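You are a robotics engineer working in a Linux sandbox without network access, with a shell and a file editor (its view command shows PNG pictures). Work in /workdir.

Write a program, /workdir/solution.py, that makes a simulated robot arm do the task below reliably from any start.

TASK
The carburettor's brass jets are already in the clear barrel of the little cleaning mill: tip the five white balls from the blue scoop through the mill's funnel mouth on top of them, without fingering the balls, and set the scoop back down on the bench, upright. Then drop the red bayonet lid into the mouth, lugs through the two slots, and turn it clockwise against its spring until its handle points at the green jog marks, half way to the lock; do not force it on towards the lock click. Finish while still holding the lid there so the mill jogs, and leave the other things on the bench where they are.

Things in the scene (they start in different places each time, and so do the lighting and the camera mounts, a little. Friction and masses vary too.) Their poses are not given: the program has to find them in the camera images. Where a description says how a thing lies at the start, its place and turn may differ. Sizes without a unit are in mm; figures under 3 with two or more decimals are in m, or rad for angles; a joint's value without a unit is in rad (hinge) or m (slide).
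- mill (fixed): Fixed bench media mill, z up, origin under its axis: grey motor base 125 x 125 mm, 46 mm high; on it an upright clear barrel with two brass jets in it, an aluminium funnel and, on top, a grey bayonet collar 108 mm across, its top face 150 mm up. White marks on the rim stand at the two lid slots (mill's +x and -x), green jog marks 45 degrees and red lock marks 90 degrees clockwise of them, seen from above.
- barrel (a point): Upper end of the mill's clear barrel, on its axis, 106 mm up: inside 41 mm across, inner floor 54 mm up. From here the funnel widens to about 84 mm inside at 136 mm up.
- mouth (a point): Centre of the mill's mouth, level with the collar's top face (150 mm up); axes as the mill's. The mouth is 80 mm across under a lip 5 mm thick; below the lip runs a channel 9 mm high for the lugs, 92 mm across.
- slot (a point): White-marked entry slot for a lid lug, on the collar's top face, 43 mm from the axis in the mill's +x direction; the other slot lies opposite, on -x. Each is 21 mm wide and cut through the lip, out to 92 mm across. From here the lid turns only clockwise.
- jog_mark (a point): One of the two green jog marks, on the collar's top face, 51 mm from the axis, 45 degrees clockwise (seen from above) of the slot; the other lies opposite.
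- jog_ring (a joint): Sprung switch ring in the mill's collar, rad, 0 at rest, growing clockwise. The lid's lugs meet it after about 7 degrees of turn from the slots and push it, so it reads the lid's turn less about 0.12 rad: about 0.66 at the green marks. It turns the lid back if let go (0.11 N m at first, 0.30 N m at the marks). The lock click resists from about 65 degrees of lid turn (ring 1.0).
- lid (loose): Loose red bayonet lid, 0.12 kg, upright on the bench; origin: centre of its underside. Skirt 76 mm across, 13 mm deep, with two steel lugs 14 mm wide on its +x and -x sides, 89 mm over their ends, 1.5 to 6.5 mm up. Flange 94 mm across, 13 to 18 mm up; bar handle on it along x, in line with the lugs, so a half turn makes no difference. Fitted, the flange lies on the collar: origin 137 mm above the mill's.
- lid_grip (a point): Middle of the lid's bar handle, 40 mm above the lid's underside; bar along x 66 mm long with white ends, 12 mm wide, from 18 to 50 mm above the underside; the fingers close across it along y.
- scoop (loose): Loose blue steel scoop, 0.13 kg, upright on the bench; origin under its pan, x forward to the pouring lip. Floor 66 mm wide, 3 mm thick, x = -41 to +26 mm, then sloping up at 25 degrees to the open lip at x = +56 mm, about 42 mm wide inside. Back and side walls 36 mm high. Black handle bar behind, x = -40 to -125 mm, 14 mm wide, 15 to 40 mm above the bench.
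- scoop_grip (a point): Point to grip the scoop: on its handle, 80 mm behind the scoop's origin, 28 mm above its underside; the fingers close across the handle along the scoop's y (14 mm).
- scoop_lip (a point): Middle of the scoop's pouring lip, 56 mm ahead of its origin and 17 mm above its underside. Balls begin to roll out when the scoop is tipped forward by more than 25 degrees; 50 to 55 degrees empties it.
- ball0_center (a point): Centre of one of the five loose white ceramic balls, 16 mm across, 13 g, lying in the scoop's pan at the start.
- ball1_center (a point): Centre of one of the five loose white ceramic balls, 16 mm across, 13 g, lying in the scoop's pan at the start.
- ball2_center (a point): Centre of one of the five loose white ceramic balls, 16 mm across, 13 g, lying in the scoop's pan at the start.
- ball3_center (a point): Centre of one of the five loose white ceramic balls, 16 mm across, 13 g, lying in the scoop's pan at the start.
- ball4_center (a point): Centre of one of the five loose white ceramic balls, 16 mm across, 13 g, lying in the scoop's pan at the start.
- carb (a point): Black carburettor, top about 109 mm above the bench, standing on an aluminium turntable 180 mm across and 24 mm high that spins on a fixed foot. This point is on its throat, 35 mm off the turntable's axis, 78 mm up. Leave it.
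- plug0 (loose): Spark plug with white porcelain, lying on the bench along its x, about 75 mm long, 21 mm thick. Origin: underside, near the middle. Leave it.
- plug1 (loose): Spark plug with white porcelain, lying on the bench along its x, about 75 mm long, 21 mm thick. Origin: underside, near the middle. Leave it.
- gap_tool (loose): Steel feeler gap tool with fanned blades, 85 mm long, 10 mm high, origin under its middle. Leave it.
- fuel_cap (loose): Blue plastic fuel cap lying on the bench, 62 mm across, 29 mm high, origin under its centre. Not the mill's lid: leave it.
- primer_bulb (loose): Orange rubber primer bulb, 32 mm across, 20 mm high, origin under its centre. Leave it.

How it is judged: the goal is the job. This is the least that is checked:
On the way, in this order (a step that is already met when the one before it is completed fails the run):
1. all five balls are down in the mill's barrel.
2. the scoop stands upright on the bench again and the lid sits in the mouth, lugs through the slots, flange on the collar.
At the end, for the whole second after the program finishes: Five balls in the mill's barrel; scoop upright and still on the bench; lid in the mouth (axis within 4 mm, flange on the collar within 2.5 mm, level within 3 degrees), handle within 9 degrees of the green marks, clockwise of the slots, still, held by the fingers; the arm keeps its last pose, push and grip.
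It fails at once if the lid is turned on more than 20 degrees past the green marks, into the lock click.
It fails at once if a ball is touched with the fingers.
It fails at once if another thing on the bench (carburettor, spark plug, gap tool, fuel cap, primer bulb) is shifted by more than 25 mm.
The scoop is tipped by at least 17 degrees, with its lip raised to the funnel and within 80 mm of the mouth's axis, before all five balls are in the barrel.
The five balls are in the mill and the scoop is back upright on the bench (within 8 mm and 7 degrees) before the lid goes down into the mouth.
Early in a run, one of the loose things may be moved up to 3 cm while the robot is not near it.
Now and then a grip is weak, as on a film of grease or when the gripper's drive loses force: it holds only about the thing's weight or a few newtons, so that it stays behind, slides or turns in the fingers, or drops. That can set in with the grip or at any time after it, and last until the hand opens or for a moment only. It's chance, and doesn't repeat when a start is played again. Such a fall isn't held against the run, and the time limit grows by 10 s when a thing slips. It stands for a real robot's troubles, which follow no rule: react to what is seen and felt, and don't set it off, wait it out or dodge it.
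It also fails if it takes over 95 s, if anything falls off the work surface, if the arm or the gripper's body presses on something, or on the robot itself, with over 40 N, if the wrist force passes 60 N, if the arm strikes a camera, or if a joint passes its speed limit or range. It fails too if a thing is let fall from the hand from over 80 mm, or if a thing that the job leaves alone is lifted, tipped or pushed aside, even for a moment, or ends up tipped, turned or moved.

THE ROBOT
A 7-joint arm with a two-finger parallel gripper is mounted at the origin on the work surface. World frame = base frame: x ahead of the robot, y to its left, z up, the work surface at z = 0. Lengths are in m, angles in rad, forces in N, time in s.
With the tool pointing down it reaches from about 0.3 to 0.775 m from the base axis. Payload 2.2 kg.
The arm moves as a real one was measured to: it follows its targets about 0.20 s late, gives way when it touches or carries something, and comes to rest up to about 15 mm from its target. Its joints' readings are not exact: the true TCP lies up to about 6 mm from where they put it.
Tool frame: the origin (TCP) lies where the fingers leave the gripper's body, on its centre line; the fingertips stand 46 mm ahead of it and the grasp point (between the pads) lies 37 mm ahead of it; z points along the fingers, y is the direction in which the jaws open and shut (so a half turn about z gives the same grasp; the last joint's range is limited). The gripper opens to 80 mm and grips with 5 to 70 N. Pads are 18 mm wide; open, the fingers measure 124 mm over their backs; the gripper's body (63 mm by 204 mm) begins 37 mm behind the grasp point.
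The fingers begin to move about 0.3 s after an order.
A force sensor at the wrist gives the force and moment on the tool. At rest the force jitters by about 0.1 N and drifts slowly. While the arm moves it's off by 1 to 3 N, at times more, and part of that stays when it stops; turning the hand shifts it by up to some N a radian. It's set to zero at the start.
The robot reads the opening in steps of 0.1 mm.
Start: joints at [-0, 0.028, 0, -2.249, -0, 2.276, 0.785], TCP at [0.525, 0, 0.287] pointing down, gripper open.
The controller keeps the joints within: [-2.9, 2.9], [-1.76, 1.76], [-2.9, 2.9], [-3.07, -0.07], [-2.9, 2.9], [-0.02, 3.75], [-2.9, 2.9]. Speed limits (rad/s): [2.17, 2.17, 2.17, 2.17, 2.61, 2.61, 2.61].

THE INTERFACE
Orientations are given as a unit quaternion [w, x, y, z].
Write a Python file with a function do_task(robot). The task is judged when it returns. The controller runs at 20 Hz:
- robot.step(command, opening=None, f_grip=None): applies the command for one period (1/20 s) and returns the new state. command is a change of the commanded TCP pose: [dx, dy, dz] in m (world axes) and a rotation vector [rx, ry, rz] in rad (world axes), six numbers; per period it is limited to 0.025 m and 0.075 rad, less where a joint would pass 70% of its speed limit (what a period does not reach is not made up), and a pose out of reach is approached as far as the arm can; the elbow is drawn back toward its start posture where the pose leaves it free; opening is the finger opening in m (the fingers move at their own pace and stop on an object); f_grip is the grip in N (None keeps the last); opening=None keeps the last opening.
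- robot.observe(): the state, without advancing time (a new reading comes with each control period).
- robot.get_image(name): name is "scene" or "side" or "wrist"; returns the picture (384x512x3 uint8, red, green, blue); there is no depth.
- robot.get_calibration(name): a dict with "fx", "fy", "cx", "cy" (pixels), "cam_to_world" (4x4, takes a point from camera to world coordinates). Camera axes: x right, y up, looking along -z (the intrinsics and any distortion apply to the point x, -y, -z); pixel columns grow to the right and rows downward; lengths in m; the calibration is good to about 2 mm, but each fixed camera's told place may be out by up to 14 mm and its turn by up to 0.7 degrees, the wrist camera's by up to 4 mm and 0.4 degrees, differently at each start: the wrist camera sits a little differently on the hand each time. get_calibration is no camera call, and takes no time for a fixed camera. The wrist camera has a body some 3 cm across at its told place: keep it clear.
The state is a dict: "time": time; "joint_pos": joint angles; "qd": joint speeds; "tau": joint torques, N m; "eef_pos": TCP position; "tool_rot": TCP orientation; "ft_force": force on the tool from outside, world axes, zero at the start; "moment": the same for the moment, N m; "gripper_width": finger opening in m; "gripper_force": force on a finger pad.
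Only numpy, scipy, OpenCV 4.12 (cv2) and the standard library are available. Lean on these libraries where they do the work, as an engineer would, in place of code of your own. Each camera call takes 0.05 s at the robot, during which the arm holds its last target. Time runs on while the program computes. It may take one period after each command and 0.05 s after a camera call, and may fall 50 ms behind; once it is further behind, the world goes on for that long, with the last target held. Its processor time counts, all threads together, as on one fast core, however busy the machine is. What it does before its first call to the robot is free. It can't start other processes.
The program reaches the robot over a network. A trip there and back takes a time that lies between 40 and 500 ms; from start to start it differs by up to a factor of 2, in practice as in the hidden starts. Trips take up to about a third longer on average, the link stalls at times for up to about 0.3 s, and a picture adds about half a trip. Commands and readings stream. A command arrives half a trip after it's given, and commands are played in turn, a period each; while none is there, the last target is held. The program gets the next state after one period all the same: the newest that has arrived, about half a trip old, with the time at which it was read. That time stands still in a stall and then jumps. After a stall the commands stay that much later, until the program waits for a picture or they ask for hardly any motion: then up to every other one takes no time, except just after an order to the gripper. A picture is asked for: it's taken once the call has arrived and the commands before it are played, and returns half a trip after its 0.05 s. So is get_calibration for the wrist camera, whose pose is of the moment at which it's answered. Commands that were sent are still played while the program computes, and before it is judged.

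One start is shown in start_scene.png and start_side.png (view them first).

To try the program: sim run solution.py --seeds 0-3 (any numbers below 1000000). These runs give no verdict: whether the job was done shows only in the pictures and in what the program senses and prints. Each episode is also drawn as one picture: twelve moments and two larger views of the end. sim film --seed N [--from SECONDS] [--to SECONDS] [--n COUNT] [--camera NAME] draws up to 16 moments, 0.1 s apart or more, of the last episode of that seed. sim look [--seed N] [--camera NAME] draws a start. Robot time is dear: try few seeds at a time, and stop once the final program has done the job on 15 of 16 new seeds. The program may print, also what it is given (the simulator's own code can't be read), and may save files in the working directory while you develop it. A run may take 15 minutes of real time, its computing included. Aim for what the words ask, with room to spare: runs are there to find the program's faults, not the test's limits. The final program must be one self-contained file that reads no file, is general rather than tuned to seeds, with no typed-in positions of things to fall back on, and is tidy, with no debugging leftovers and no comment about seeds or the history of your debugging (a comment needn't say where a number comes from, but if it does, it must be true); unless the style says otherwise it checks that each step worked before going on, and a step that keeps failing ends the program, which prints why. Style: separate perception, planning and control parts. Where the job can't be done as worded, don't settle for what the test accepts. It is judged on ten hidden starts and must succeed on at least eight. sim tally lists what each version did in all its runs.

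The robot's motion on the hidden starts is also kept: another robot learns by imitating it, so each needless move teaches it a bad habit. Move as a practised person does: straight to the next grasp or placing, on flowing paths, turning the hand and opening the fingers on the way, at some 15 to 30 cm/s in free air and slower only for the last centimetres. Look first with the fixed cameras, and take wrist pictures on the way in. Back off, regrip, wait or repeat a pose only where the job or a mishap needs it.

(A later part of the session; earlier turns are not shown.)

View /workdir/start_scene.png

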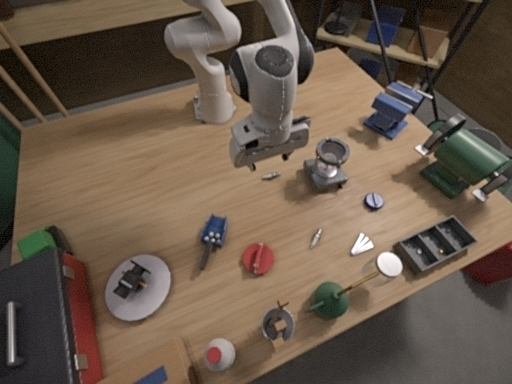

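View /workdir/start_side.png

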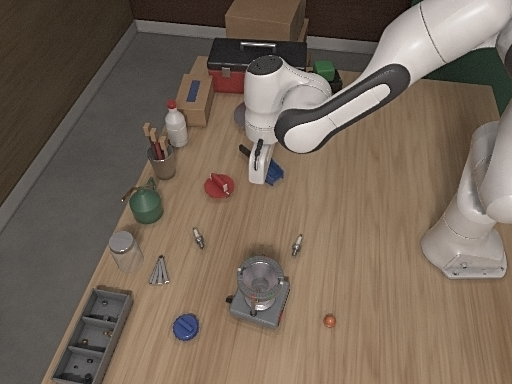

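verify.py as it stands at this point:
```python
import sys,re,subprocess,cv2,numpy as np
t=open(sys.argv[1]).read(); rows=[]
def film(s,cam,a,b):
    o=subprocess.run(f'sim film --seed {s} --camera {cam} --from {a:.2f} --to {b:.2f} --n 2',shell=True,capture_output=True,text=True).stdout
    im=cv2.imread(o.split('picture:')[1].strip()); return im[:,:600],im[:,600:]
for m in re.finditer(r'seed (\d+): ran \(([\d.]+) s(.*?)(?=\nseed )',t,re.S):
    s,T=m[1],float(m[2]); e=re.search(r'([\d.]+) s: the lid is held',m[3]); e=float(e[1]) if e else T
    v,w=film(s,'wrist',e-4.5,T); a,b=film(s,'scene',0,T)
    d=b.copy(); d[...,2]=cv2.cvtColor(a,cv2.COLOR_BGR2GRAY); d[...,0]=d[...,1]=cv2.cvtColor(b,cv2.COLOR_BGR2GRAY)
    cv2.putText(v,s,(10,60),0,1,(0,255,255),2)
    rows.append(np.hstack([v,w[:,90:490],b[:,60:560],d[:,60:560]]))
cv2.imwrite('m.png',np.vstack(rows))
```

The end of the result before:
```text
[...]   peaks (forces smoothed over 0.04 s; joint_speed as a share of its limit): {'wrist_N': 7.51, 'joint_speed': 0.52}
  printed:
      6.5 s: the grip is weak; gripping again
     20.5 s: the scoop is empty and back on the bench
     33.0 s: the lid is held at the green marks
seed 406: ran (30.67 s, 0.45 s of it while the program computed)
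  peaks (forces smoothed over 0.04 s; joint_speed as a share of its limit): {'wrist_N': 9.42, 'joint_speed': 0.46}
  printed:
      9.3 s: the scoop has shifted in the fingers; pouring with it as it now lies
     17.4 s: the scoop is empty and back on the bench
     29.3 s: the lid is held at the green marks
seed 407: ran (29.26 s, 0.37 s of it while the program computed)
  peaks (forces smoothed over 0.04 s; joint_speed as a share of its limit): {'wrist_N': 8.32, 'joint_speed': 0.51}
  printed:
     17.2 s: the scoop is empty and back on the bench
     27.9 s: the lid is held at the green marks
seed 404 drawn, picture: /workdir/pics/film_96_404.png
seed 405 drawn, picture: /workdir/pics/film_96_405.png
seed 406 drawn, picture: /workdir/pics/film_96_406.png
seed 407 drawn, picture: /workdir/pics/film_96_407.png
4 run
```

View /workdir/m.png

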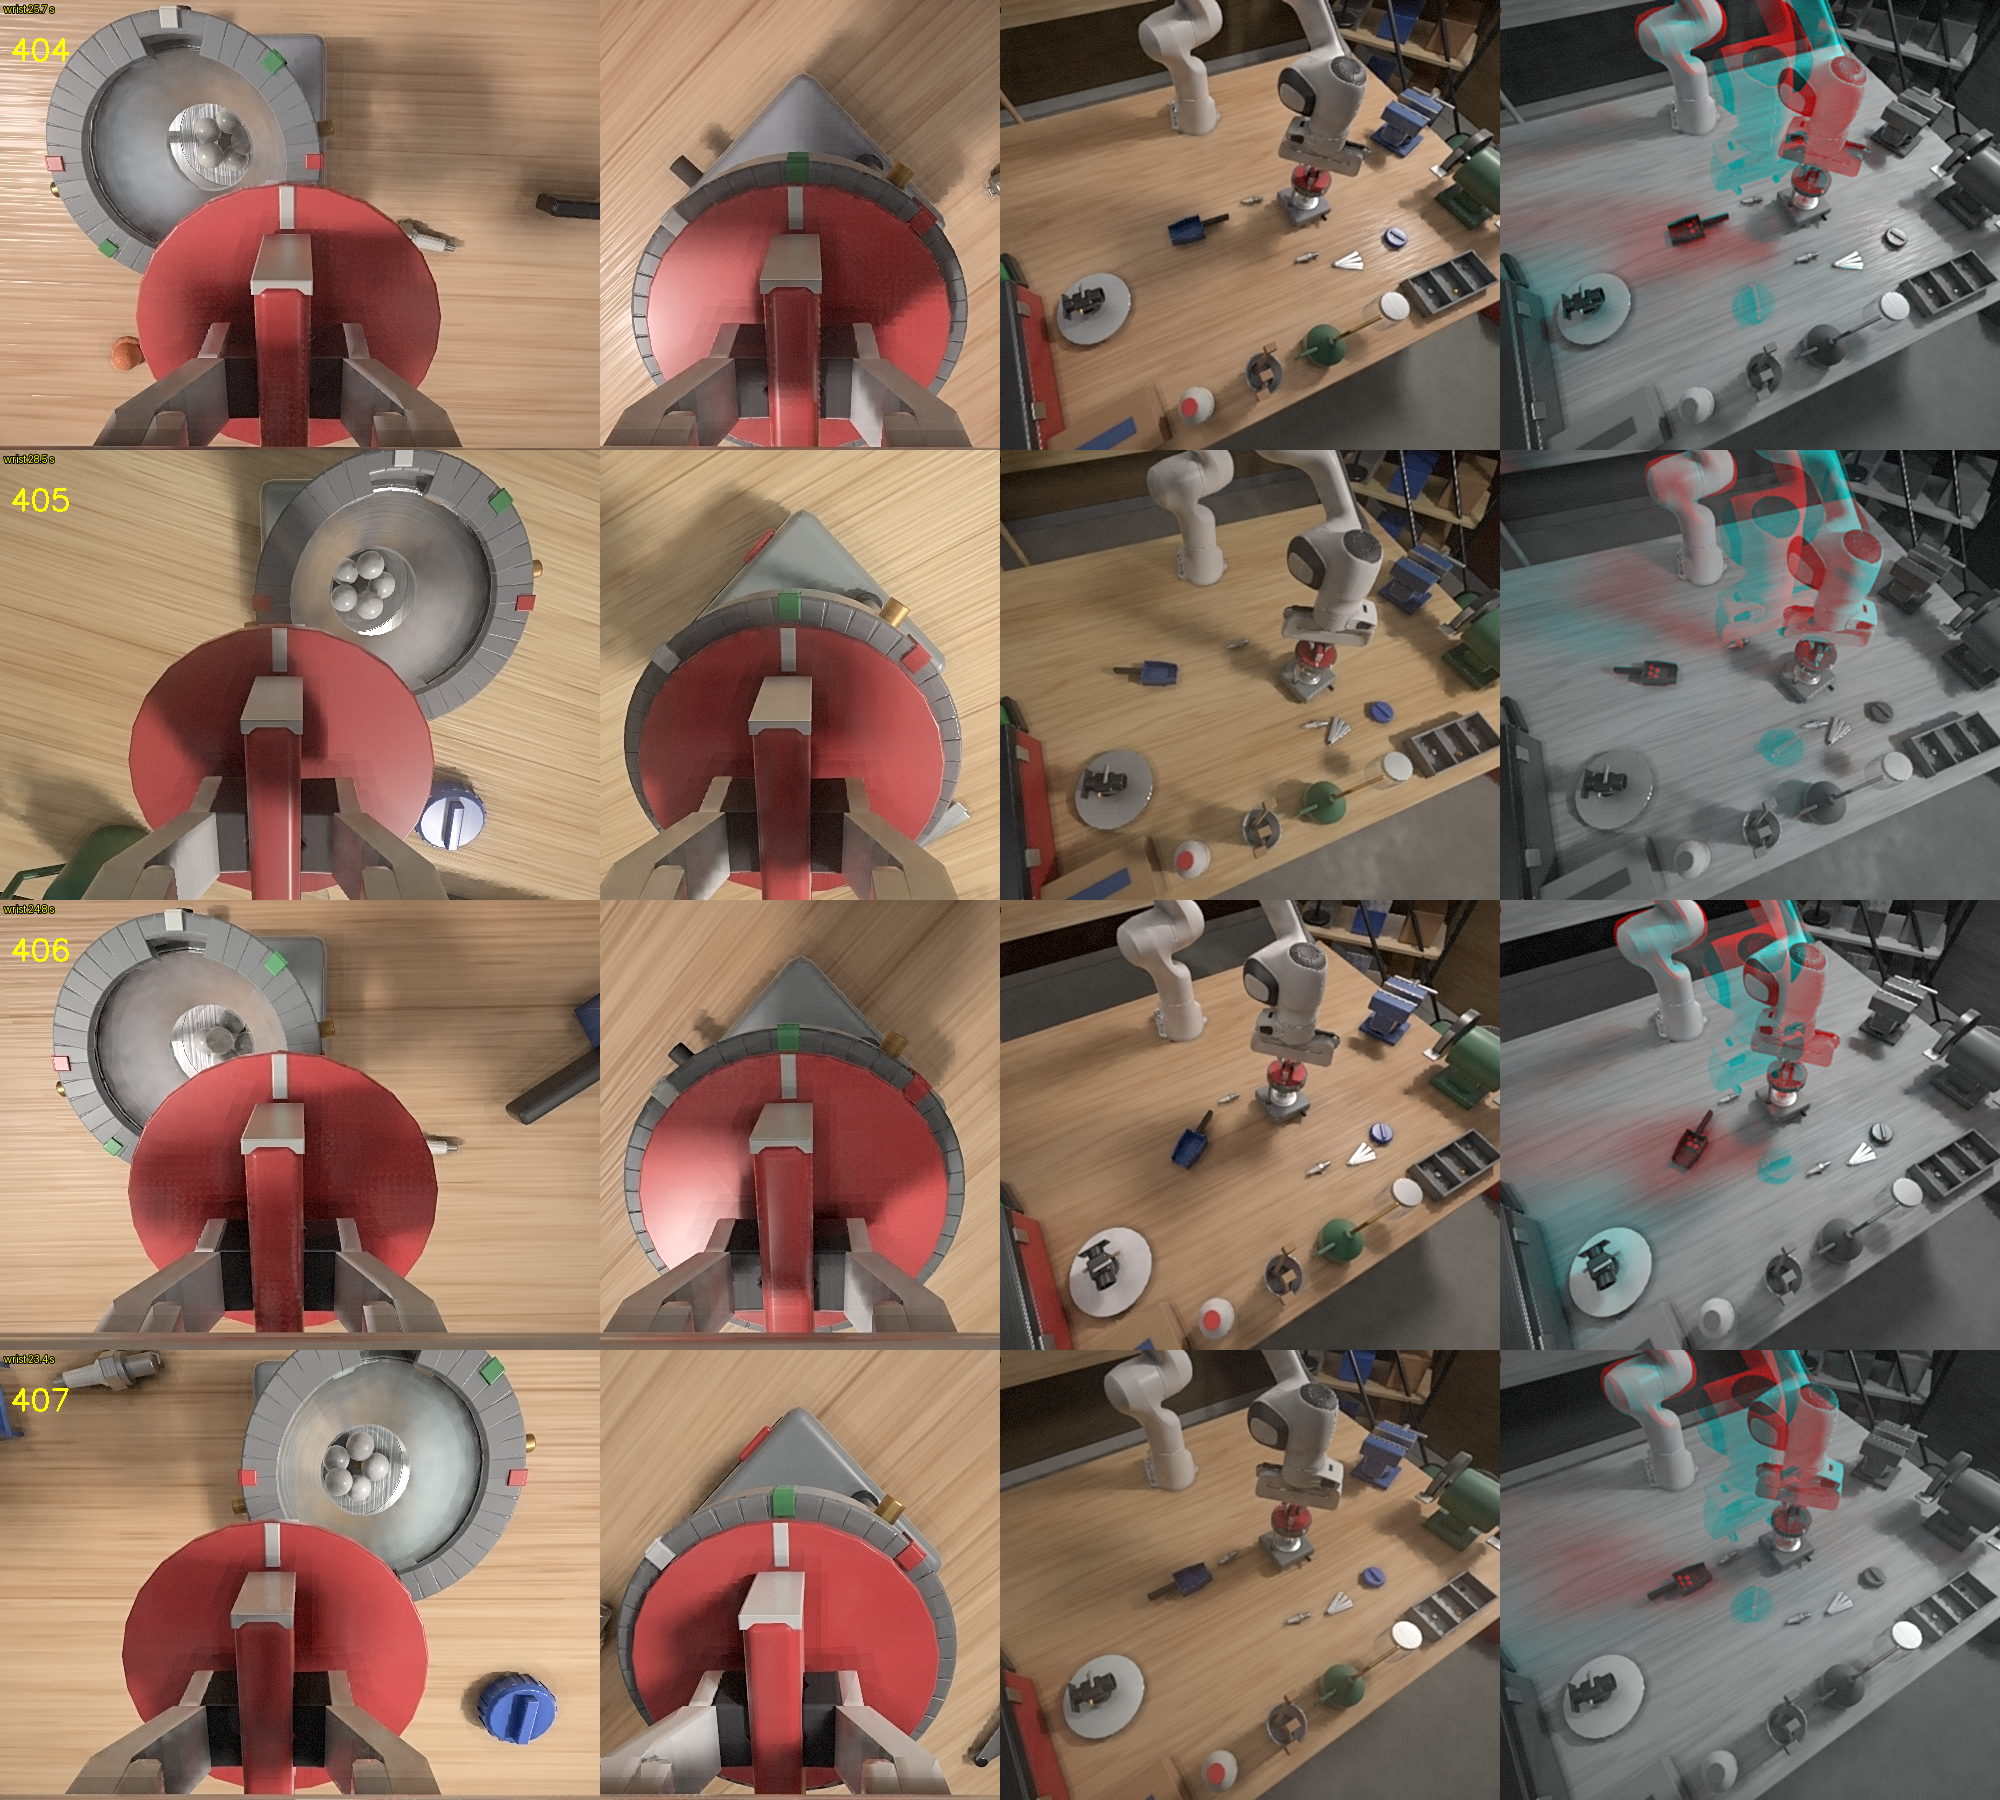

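```bash
cd /workdir && cp $(sim film --seed 406 --camera wrist --from 5.5 --to 13 --n 16 | cut -d' ' -f2) m1.png; sim run solution.py --seeds 408-411 | tee final9.log && python3 verify.py final9.log
```

View /workdir/m1.png

View /workdir/m.png

```text
seed 408: ran (29.08 s, 0.49 s of it while the program computed)
  peaks (forces smoothed over 0.04 s; joint_speed as a share of its limit): {'wrist_N': 10.45, 'joint_speed': 0.46}
  printed:
     17.0 s: the scoop is empty and back on the bench
     27.8 s: the lid is held at the green marks
seed 409: ran (28.92 s, 0.39 s of it while the program computed)
  peaks (forces smoothed over 0.04 s; joint_speed as a share of its limit): {'wrist_N': 8.95, 'joint_speed': 0.52}
  printed:
     16.3 s: the scoop is empty and back on the bench
     27.6 s: the lid is held at the green marks
seed 410: ran (29.53 s, 0.44 s of it while the program computed)
  peaks (forces smoothed over 0.04 s; joint_speed as a share of its limit): {'wrist_N': 9.96, 'joint_speed': 0.35}
  printed:
     16.6 s: the scoop is empty and back on the bench
     28.2 s: the lid is held at the green marks
seed 411: ran (30.32 s, 0.55 s of it while the program computed)
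  peaks (forces smoothed over 0.04 s; joint_speed as a share of its limit): {'wrist_N': 10.08, 'joint_speed': 0.48}
  printed:
     18.9 s: the scoop is empty and back on the bench
     29.0 s: the lid is held at the green marks
seed 408 drawn, picture: /workdir/pics/film_100_408.png
seed 409 drawn, picture: /workdir/pics/film_100_409.png
seed 410 drawn, picture: /workdir/pics/film_100_410.png
seed 411 drawn, picture: /workdir/pics/film_100_411.png
4 run
```

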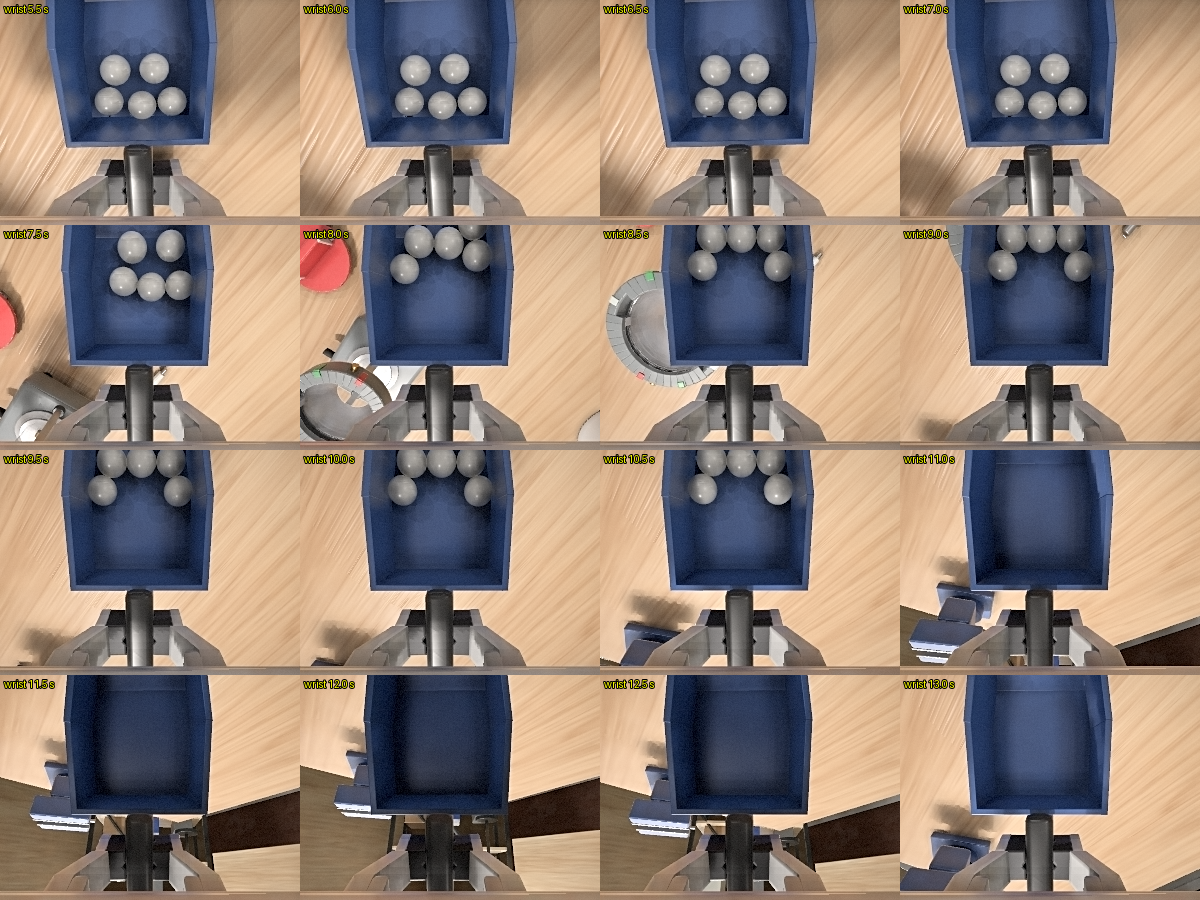

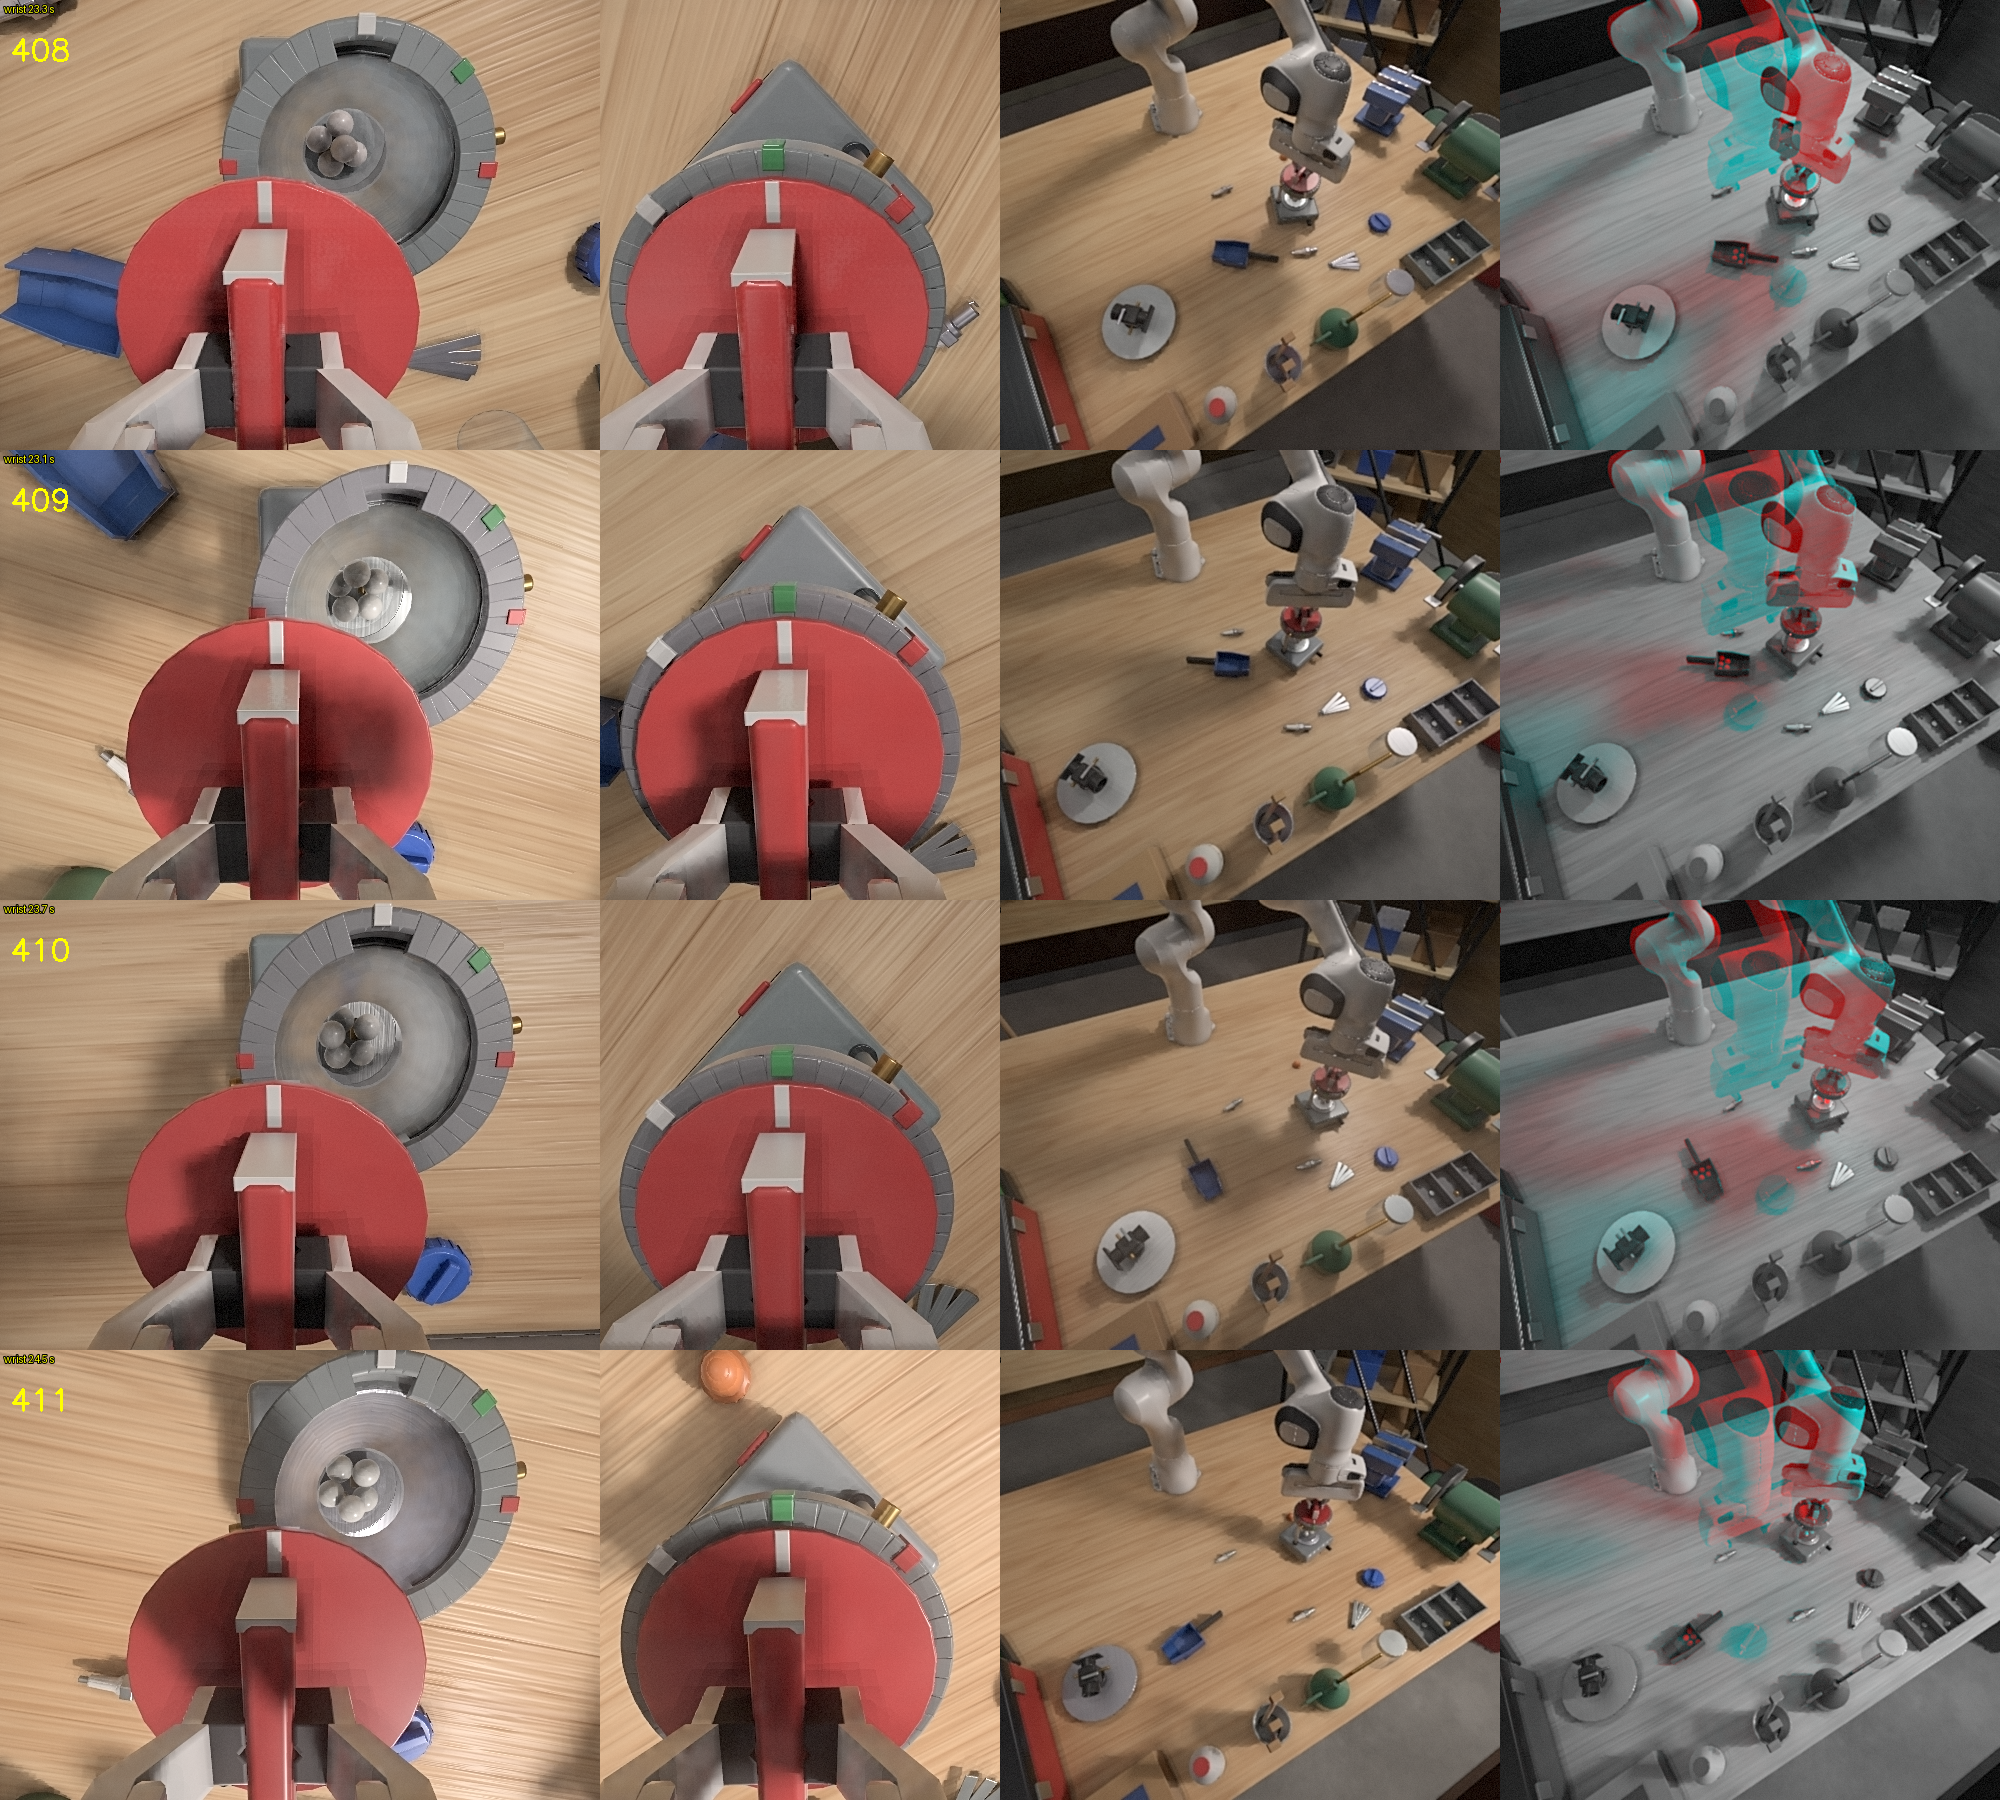

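```bash
cd /workdir && sim run solution.py --seeds 412-415 | tee final10.log && python3 verify.py final10.log; cp m.png m1.png; cat > zoom.py <<'P'
import re,subprocess,cv2,numpy as np
ims=[]
for fn in ('final7.log','final8.log','final9.log','final10.log'):
  for m in re.finditer(r'seed (\d+): ran \(([\d.]+) s(.*?)(?=\nseed )',open(fn).read(),re.S):
    s=m[1]; e=re.search(r'([\d.]+) s: the lid is held',m[3]); e=float(e[1]) if e else float(m[2])
    o=subprocess.run(f'sim film --seed {s} --camera wrist --from {e-5.3:.2f} --to {e-4.3:.2f} --n 2',shell=True,capture_output=True,text=True).stdout
    im=cv2.imread(o.split('picture:')[1].strip()); b=im[:,600:]
    g=b.astype(int); gm=(g[...,1]-np.maximum(g[...,0],g[...,2])>25)[:110,200:]; x=200+np.median(np.nonzero(gm)[1]); cx=215 if x<380 else 360
    for p in (im[:,:600],b):
        p=cv2.resize(p[50:210,cx-80:cx+80],(250,250),interpolation=cv2.INTER_CUBIC); p=cv2.normalize(p,None,0,255,cv2.NORM_MINMAX); cv2.putText(p,s,(3,18),0,.6,(0,255,255),2); ims.append(p)
cv2.imwrite('m.png',np.vstack([np.hstack(ims[i:i+8]) for i in range(0,len(ims),8)]))
P
python3 zoom.py
```

View /workdir/m1.png

View /workdir/m.png

```text
seed 412: ran (31.02 s, 0.51 s of it while the program computed)
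  peaks (forces smoothed over 0.04 s; joint_speed as a share of its limit): {'wrist_N': 7.99, 'joint_speed': 0.46}
  printed:
     17.6 s: the scoop is empty and back on the bench
     29.7 s: the lid is held at the green marks
seed 413: ran (29.57 s, 0.46 s of it while the program computed)
  peaks (forces smoothed over 0.04 s; joint_speed as a share of its limit): {'wrist_N': 9.0, 'joint_speed': 0.52}
  printed:
     17.2 s: the scoop is empty and back on the bench
     28.2 s: the lid is held at the green marks
seed 414: ran (29.52 s, 0.89 s of it while the program computed)
  peaks (forces smoothed over 0.04 s; joint_speed as a share of its limit): {'wrist_N': 8.66, 'joint_speed': 0.43}
  printed:
     16.2 s: the scoop is empty and back on the bench
     28.1 s: the lid is held at the green marks
seed 415: ran (31.55 s, 0.74 s of it while the program computed)
  peaks (forces smoothed over 0.04 s; joint_speed as a share of its limit): {'wrist_N': 8.38, 'joint_speed': 0.52}
  printed:
     17.9 s: the scoop is empty and back on the bench
     30.1 s: the lid is held at the green marks
seed 412 drawn, picture: /workdir/pics/film_104_412.png
seed 413 drawn, picture: /workdir/pics/film_104_413.png
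seed 414 drawn, picture: /workdir/pics/film_104_414.png
seed 415 drawn, picture: /workdir/pics/film_104_415.png
4 run
```

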